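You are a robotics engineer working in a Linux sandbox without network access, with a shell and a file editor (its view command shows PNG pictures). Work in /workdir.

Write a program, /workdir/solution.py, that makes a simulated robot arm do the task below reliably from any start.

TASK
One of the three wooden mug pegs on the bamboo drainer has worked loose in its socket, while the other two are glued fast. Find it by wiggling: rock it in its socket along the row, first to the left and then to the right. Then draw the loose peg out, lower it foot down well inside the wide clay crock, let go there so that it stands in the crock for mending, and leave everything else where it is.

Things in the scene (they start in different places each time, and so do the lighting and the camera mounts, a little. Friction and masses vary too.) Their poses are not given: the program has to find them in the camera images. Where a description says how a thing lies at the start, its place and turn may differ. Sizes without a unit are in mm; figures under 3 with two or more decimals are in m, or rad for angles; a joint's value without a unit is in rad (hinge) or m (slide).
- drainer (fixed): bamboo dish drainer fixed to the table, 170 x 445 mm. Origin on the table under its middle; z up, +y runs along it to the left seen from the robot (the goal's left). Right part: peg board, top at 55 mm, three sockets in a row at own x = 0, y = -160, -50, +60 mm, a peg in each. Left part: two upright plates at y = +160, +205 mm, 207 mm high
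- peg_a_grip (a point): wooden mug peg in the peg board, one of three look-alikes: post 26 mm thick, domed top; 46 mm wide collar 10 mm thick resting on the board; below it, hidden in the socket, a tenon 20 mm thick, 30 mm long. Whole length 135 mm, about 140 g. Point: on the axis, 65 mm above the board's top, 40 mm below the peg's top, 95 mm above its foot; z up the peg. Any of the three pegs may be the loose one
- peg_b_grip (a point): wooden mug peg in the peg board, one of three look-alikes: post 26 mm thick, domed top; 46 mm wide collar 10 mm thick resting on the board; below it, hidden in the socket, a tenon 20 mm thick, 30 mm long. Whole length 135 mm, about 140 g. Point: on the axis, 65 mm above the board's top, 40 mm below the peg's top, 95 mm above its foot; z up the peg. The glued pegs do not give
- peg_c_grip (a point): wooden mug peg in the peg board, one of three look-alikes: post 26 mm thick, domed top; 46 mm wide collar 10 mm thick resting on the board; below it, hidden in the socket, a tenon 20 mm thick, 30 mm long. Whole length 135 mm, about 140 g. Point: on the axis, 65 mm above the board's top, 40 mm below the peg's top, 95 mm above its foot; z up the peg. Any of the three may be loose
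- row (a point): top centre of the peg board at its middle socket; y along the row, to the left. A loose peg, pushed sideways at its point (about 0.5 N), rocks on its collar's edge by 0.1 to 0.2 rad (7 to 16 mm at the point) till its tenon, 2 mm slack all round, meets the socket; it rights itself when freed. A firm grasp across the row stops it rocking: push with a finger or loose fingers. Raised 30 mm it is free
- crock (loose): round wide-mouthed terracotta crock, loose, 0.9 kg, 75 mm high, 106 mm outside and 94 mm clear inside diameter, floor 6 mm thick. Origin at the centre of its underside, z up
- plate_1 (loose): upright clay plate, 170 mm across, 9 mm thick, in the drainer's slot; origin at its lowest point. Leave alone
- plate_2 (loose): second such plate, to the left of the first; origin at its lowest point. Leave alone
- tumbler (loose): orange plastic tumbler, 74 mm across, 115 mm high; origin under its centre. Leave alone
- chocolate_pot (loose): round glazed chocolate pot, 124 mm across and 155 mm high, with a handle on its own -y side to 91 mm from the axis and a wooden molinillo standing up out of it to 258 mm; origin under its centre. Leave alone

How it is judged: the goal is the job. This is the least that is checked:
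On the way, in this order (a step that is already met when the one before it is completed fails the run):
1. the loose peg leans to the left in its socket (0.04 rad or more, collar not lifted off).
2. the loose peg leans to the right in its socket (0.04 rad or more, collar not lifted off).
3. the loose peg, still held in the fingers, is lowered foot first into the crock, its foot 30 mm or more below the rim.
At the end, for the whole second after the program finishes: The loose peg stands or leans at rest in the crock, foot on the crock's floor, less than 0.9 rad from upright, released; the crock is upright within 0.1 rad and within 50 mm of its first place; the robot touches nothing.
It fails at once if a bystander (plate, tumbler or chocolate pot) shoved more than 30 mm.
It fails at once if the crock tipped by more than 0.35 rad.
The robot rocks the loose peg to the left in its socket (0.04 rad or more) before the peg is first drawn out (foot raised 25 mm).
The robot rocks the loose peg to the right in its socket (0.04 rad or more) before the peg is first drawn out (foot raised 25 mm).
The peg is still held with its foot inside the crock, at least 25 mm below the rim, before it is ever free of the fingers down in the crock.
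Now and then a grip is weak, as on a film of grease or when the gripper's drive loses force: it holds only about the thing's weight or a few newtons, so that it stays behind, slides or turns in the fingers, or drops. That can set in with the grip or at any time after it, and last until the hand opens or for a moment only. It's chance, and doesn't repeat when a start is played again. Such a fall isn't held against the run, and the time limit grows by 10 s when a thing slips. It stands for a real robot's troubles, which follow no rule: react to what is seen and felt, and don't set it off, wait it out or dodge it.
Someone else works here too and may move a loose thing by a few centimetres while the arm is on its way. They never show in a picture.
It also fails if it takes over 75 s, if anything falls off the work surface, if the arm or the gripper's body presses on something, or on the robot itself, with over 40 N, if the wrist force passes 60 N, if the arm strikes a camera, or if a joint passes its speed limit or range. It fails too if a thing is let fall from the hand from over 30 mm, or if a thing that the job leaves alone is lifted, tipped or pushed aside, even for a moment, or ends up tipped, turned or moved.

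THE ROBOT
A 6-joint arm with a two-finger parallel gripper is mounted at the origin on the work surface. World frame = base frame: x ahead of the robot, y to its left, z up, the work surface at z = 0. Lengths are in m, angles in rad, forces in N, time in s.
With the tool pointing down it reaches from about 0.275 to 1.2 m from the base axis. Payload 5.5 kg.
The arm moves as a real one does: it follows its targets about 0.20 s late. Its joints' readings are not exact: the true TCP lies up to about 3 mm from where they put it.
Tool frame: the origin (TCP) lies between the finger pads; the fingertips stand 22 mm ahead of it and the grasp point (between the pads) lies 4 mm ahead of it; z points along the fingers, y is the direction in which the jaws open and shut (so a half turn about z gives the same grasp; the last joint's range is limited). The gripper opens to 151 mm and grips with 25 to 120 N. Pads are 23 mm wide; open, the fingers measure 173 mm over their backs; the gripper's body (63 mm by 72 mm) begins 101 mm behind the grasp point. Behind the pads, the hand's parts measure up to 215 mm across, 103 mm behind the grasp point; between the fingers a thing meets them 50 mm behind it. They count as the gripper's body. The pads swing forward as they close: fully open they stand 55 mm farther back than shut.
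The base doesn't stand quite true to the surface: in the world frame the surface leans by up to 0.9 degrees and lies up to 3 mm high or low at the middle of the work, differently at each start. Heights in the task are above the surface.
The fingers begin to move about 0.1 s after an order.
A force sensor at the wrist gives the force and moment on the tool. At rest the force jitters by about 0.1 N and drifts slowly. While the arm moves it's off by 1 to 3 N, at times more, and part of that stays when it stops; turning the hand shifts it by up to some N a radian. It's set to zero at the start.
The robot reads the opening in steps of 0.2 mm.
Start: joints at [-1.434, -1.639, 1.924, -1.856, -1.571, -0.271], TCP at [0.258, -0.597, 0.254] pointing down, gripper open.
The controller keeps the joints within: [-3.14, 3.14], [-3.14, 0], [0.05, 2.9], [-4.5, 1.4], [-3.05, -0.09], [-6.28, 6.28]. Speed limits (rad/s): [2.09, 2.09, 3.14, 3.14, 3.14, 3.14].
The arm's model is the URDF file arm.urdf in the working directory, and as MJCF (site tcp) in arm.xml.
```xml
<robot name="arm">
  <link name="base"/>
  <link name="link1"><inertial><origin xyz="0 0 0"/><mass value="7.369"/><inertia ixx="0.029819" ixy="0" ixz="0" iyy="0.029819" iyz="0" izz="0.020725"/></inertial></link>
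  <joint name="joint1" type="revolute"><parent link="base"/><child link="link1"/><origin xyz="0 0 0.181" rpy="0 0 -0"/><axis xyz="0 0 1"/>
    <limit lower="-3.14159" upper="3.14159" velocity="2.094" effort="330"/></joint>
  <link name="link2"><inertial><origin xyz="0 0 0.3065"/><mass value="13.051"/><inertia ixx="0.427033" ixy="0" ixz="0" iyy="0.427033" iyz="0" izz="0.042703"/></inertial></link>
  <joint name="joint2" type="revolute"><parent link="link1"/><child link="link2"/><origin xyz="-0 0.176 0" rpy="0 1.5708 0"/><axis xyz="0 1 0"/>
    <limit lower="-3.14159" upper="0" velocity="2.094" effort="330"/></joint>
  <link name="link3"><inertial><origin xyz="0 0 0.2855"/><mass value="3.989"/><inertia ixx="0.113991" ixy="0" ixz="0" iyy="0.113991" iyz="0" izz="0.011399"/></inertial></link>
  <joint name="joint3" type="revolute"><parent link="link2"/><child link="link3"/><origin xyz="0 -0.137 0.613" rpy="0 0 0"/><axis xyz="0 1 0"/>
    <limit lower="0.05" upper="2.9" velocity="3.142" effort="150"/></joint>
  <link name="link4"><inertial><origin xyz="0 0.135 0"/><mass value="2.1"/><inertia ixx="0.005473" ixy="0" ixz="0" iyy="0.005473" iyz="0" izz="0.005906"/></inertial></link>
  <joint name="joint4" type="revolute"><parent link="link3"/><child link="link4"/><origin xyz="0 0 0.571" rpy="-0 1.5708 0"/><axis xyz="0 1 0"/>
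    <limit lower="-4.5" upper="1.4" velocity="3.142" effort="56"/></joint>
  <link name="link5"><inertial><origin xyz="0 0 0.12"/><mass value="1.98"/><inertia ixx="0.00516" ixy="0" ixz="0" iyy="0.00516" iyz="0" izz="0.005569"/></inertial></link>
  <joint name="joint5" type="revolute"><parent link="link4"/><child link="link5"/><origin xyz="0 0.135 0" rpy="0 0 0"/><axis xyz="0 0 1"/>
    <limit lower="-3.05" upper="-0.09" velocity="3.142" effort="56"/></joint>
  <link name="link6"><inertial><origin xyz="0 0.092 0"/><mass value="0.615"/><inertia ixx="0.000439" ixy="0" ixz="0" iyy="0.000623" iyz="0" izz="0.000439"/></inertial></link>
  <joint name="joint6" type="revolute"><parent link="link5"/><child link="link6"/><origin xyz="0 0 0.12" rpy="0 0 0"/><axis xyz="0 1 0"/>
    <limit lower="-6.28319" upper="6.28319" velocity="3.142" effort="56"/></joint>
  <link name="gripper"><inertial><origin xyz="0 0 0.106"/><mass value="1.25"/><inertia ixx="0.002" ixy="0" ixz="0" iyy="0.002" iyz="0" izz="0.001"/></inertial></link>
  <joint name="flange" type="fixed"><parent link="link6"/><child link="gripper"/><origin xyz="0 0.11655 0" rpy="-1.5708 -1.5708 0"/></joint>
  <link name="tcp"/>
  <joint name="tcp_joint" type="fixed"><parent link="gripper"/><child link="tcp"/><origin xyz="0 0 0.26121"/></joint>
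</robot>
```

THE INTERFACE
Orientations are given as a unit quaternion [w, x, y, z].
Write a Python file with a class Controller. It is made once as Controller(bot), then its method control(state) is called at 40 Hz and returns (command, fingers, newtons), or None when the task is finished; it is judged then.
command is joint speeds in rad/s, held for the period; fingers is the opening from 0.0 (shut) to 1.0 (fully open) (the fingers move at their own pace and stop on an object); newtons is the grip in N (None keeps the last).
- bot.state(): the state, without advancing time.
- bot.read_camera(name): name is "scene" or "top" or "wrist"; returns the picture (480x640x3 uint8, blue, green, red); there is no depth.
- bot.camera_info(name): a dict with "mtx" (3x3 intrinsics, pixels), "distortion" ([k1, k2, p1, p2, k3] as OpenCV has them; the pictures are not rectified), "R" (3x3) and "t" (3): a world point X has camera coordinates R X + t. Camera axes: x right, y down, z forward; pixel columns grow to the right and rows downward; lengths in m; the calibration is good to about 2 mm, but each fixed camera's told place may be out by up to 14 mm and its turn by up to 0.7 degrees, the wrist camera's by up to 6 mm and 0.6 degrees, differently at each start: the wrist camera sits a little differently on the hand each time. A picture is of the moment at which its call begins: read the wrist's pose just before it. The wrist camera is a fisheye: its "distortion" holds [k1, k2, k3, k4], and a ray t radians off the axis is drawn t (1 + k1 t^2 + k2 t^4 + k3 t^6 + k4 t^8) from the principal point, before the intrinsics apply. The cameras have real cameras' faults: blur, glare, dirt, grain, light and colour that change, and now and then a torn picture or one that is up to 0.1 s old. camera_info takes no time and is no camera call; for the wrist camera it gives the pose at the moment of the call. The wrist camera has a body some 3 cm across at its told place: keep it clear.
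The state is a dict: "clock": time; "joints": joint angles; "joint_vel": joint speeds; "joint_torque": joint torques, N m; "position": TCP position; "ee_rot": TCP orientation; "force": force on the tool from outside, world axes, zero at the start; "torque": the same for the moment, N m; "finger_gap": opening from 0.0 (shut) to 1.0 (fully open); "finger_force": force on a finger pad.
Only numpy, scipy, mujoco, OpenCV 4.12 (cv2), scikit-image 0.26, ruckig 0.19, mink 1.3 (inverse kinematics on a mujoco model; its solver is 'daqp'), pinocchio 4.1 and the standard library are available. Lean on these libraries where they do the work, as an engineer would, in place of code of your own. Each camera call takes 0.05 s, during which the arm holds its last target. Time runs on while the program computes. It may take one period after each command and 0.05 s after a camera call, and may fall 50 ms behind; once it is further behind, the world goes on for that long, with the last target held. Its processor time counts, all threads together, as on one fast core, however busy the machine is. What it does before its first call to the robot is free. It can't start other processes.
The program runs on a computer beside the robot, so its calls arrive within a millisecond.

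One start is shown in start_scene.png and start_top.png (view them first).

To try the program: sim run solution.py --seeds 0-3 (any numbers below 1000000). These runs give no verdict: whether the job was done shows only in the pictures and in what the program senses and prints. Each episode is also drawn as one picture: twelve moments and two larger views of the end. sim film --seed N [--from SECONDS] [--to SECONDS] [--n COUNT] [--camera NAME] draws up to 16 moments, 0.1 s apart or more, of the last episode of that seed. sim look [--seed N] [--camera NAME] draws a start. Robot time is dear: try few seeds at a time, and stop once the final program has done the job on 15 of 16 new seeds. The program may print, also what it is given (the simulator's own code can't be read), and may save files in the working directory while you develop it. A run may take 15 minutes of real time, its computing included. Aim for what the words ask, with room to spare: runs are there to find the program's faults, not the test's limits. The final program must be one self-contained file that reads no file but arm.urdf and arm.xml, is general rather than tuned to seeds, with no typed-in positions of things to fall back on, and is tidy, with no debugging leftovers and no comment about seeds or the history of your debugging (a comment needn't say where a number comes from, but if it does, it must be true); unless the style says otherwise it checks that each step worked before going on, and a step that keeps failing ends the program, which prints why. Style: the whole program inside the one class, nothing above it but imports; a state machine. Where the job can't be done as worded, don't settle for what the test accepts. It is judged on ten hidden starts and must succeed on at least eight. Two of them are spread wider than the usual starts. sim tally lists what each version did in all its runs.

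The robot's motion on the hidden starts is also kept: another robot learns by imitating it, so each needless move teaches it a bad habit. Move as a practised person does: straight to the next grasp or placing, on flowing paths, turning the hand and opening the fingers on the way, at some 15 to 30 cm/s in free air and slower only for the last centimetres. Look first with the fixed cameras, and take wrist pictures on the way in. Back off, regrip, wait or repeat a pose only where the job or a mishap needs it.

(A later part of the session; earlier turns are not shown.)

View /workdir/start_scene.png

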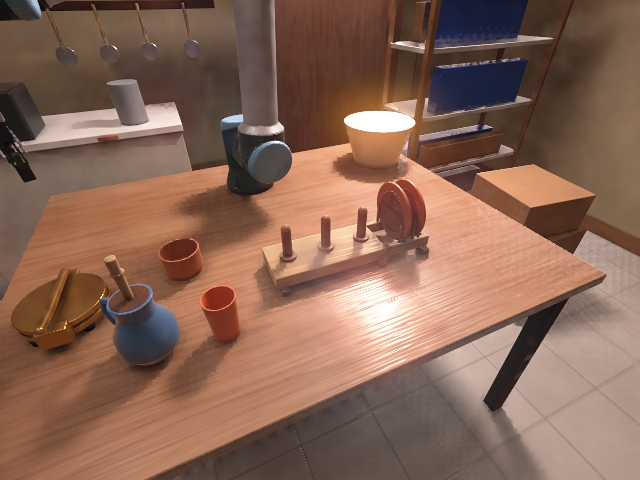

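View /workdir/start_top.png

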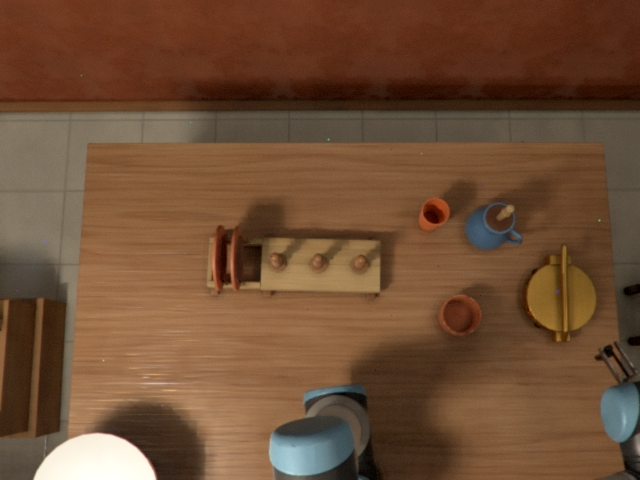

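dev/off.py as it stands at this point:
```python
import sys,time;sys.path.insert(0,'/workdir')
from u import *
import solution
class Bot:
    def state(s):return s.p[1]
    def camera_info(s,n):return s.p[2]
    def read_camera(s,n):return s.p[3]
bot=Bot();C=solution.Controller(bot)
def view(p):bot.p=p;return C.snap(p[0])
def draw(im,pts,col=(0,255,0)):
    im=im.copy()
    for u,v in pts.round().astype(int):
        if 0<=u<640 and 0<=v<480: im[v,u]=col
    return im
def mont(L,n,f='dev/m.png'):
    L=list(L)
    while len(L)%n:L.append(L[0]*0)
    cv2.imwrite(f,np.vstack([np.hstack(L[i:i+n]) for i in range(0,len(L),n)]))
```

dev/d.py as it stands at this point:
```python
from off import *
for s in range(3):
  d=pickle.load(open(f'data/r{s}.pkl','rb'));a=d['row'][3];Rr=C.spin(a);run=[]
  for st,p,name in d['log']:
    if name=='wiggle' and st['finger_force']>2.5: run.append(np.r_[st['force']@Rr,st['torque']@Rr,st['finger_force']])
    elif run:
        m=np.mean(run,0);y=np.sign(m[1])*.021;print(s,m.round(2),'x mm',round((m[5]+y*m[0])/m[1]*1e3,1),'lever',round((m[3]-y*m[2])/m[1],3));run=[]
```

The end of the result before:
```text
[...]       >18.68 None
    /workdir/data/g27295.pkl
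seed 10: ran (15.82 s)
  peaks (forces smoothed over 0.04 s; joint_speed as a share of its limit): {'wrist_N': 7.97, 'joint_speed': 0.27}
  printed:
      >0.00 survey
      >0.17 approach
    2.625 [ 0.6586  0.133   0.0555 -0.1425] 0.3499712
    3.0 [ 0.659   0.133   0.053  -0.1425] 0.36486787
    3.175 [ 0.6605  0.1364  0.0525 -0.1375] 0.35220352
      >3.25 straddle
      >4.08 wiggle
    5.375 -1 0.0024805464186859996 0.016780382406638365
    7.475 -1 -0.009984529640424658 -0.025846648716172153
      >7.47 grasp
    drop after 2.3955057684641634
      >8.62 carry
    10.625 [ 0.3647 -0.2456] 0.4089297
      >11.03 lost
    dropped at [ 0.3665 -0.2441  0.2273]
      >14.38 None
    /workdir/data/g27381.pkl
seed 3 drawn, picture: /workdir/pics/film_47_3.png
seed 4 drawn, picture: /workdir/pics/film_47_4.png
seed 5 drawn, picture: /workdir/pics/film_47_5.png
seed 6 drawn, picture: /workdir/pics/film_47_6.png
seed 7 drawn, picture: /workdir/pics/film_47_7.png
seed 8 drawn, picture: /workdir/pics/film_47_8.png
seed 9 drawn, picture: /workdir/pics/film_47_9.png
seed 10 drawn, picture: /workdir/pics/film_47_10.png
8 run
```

```bash
cd /workdir; cat > dev/d.py <<'E'
from off import *
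L=[]
for s in range(3,11):
  d=pickle.load(open(f'data/f{s}.pkl','rb'));P=d['pics']
  o=P[-3][3].copy();o[360:,:160]=cv2.resize(P[-8][3],(160,120));o[360:,480:]=cv2.resize(P[-6][3],(160,120))
  L+=[o,cv2.resize(P[-1][3][130:370,130:450],(640,480),interpolation=cv2.INTER_CUBIC),cv2.resize(P[-2][3][160:400,190:510],(640,480),interpolation=cv2.INTER_CUBIC)]
mont(L[:12],3);mont(L[12:],3,'dev/m2.png')
E
python dev/d.py
```

View /workdir/dev/m.png

View /workdir/dev/m2.png

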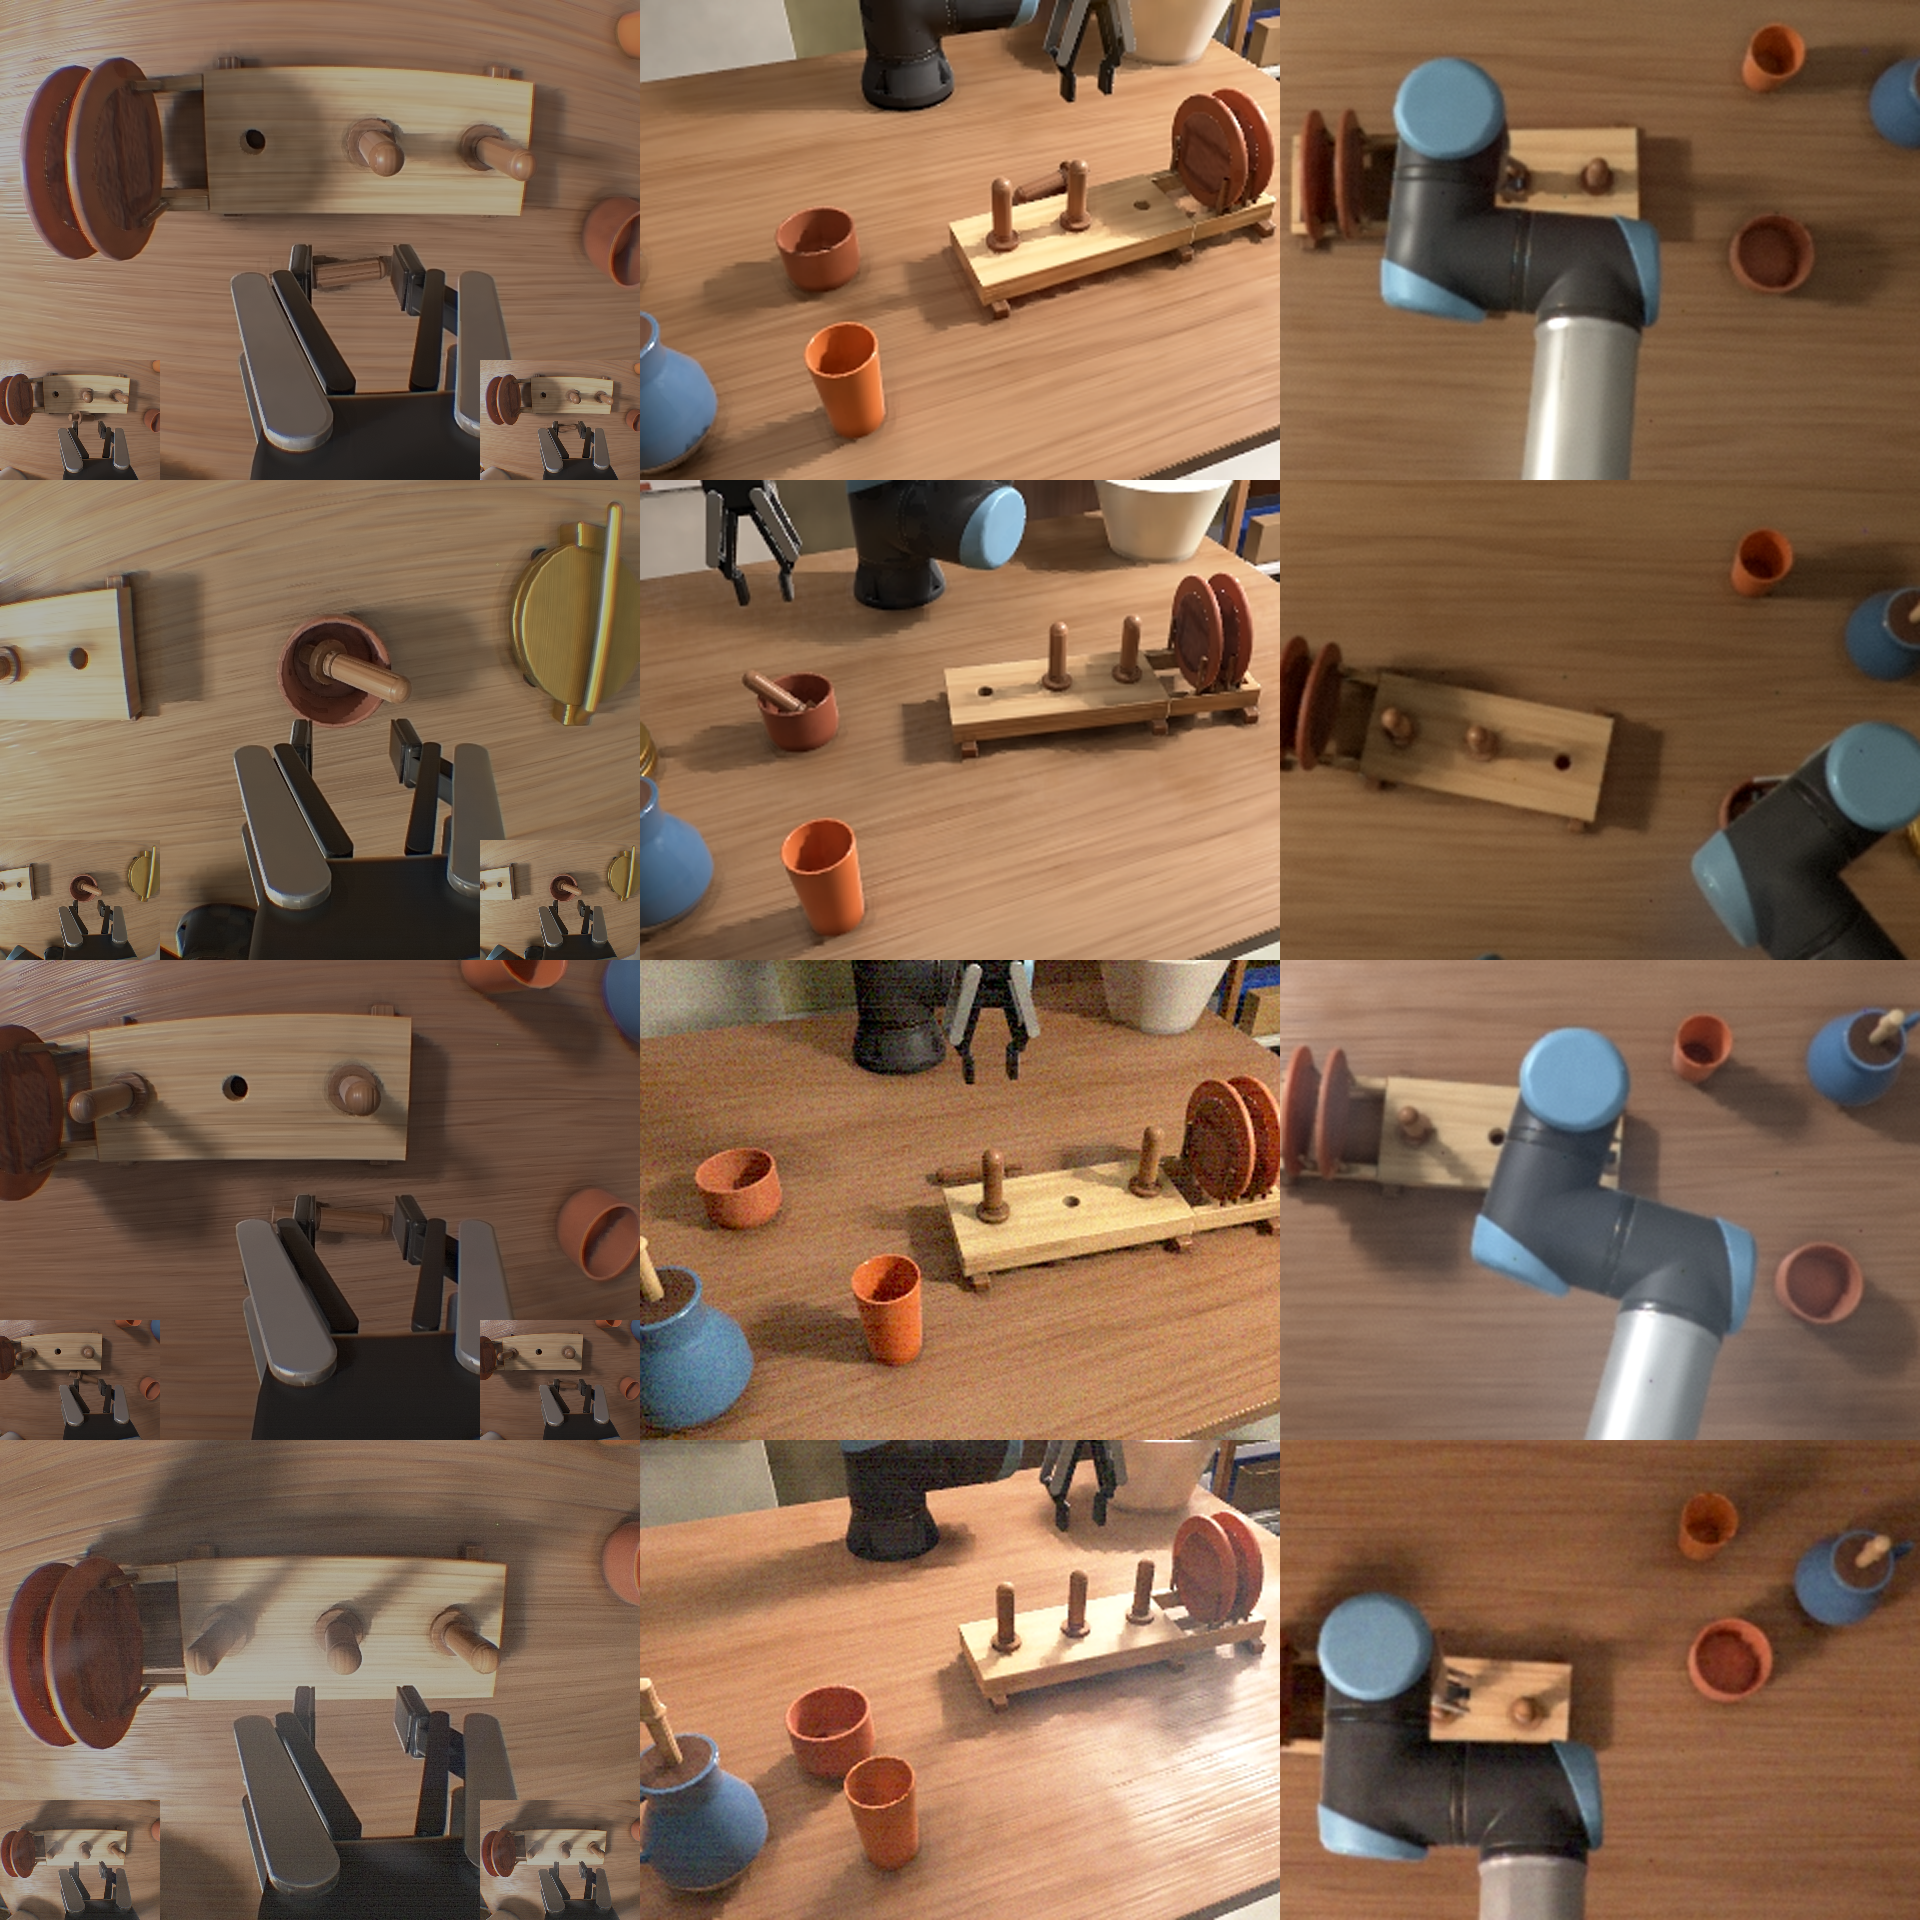

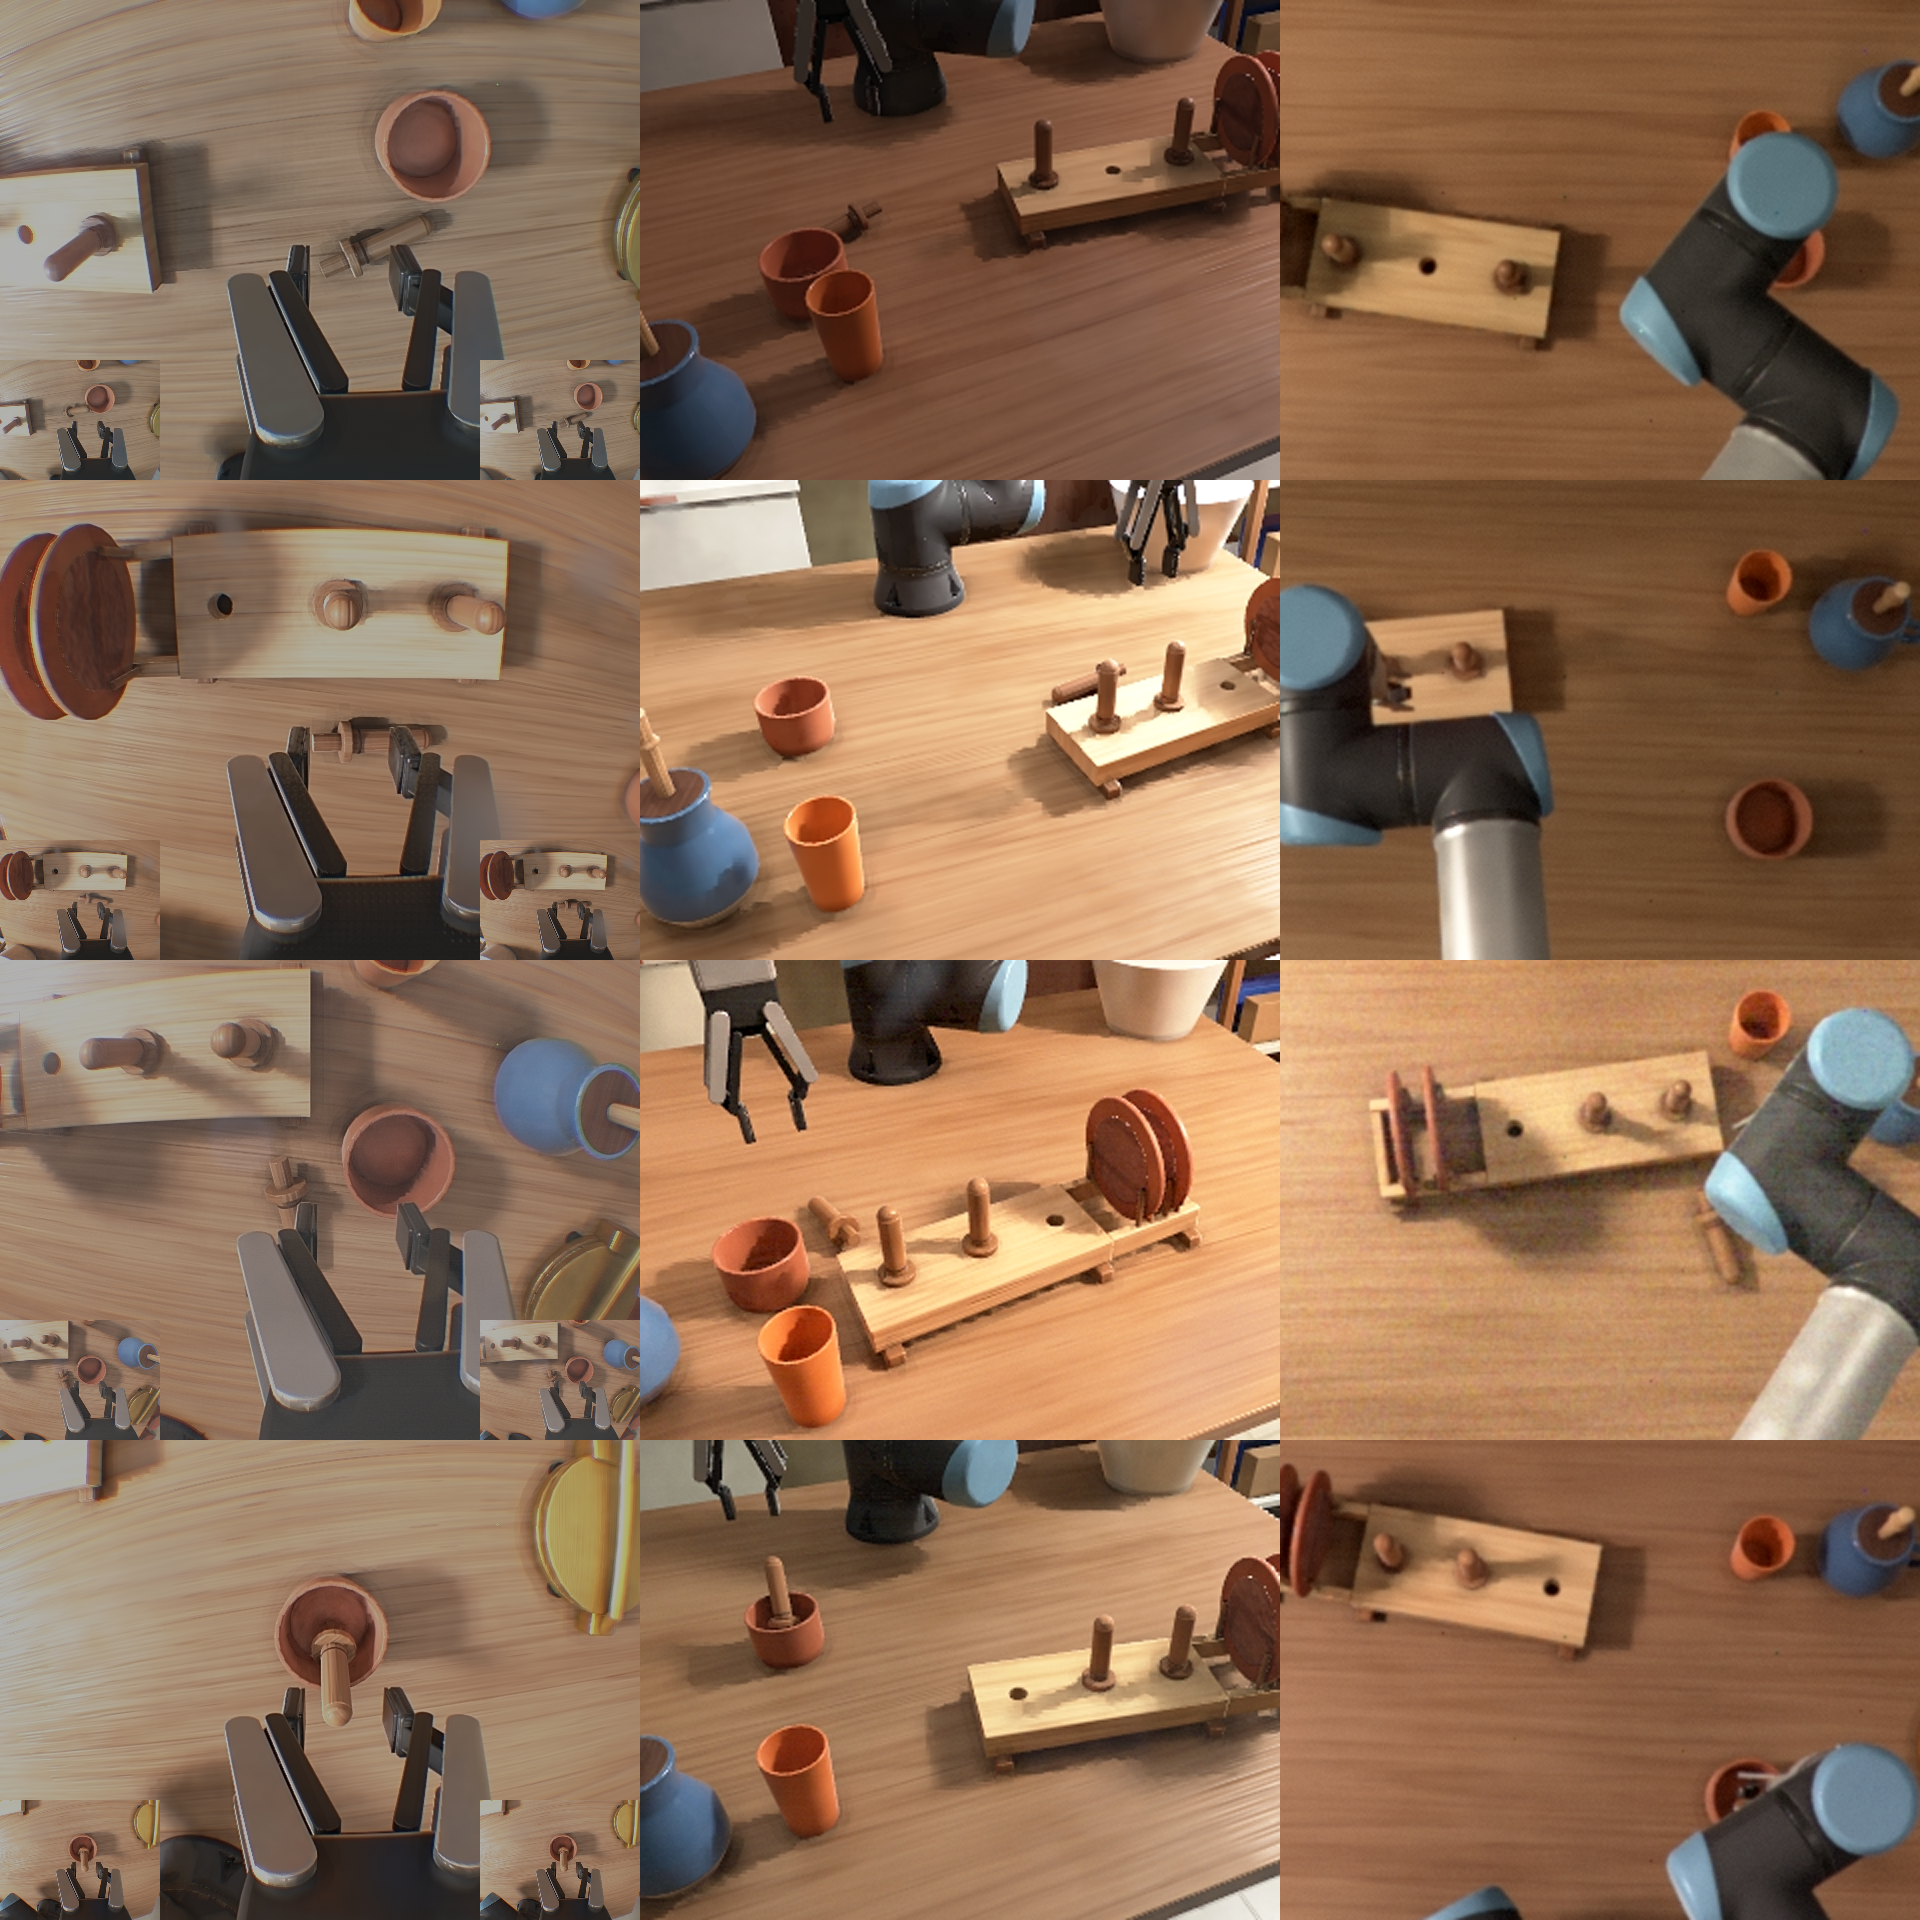

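```bash
cd /workdir; cat > dev/d.py <<'E'
from off import *
def g(x):
    x=cv2.GaussianBlur(np.log(x.astype(np.float32)+8),(0,0),.8);return cv2.magnitude(cv2.Sobel(x,-1,1,0),cv2.Sobel(x,-1,0,1))
def sc(x,k): return cv2.warpAffine(x,cv2.getRotationMatrix2D((319.5,239.5),0,k),(640,480))
for s in range(3,11):
  d=pickle.load(open(f'data/f{s}.pkl','rb'));P=d['pics'];o=[]
  for p in(P[-3],P[-2],P[-1]):
    im=p[3];G=g(im[...,1]);ks=np.arange(.99,1.0101,.0005)
    for c in(0,2):
        X=g(im[...,c]);o.append(ks[np.argmax([(sc(X,k)*G)[10:-10,10:-10].sum()/np.linalg.norm(sc(X,k)[10:-10,10:-10]) for k in ks])])
  C.mount=d['mount'];w=P[5];v=view(w);r=[]
  for col in((0,1.5,-1),(0,1,0),(0,2,-1),(.5,1,-1),(1,0,0),(0,1,-.4)):
    C.WOOD=col;p,m=C.fit_row(v,d['row'],.012);r.append((round(float(p[2]*1e3),1),round(float(m),2)))
  print(s,np.array(o),r)
E
python dev/d.py
```

```text
3 [1.002  0.9975 1.0005 1.0005 1.     1.    ] [(47.5, 0.34), (48.5, 0.34), (47.5, 0.35), (46.5, 0.33), (47.0, 0.33), (48.0, 0.34)]
4 [1.002  0.998  1.0005 1.0005 1.     1.    ] [(52.0, 0.32), (52.5, 0.31), (52.0, 0.32), (51.5, 0.31), (51.5, 0.3), (52.5, 0.31)]
5 [1.0015 0.998  1.0005 1.0005 1.001  1.0005] [(50.0, 0.35), (50.5, 0.35), (50.0, 0.35), (49.5, 0.34), (49.5, 0.34), (50.0, 0.35)]
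6 [1.0015 0.998  1.001  1.0005 1.0005 0.9995] [(55.0, 0.3), (55.5, 0.31), (55.0, 0.31), (54.5, 0.3), (54.5, 0.3), (55.0, 0.31)]
7 [1.0015 0.9985 1.0005 1.0005 1.     1.    ] [(52.0, 0.35), (53.0, 0.36), (52.5, 0.36), (51.0, 0.34), (51.0, 0.35), (52.5, 0.36)]
8 [1.002  0.9975 1.0005 1.0005 1.     1.    ] [(47.5, 0.33), (48.0, 0.33), (47.5, 0.34), (46.0, 0.33), (45.5, 0.33), (47.5, 0.33)]
9 [1.0015 0.998  1.0005 1.0005 1.     1.    ] [(48.5, 0.34), (49.5, 0.35), (48.5, 0.35), (47.5, 0.33), (48.0, 0.34), (48.5, 0.34)]
10 [1.002  0.998  1.0005 1.0005 1.     1.    ] [(52.5, 0.35), (53.5, 0.34), (53.0, 0.35), (52.0, 0.34), (52.0, 0.32), (53.0, 0.35)]
```

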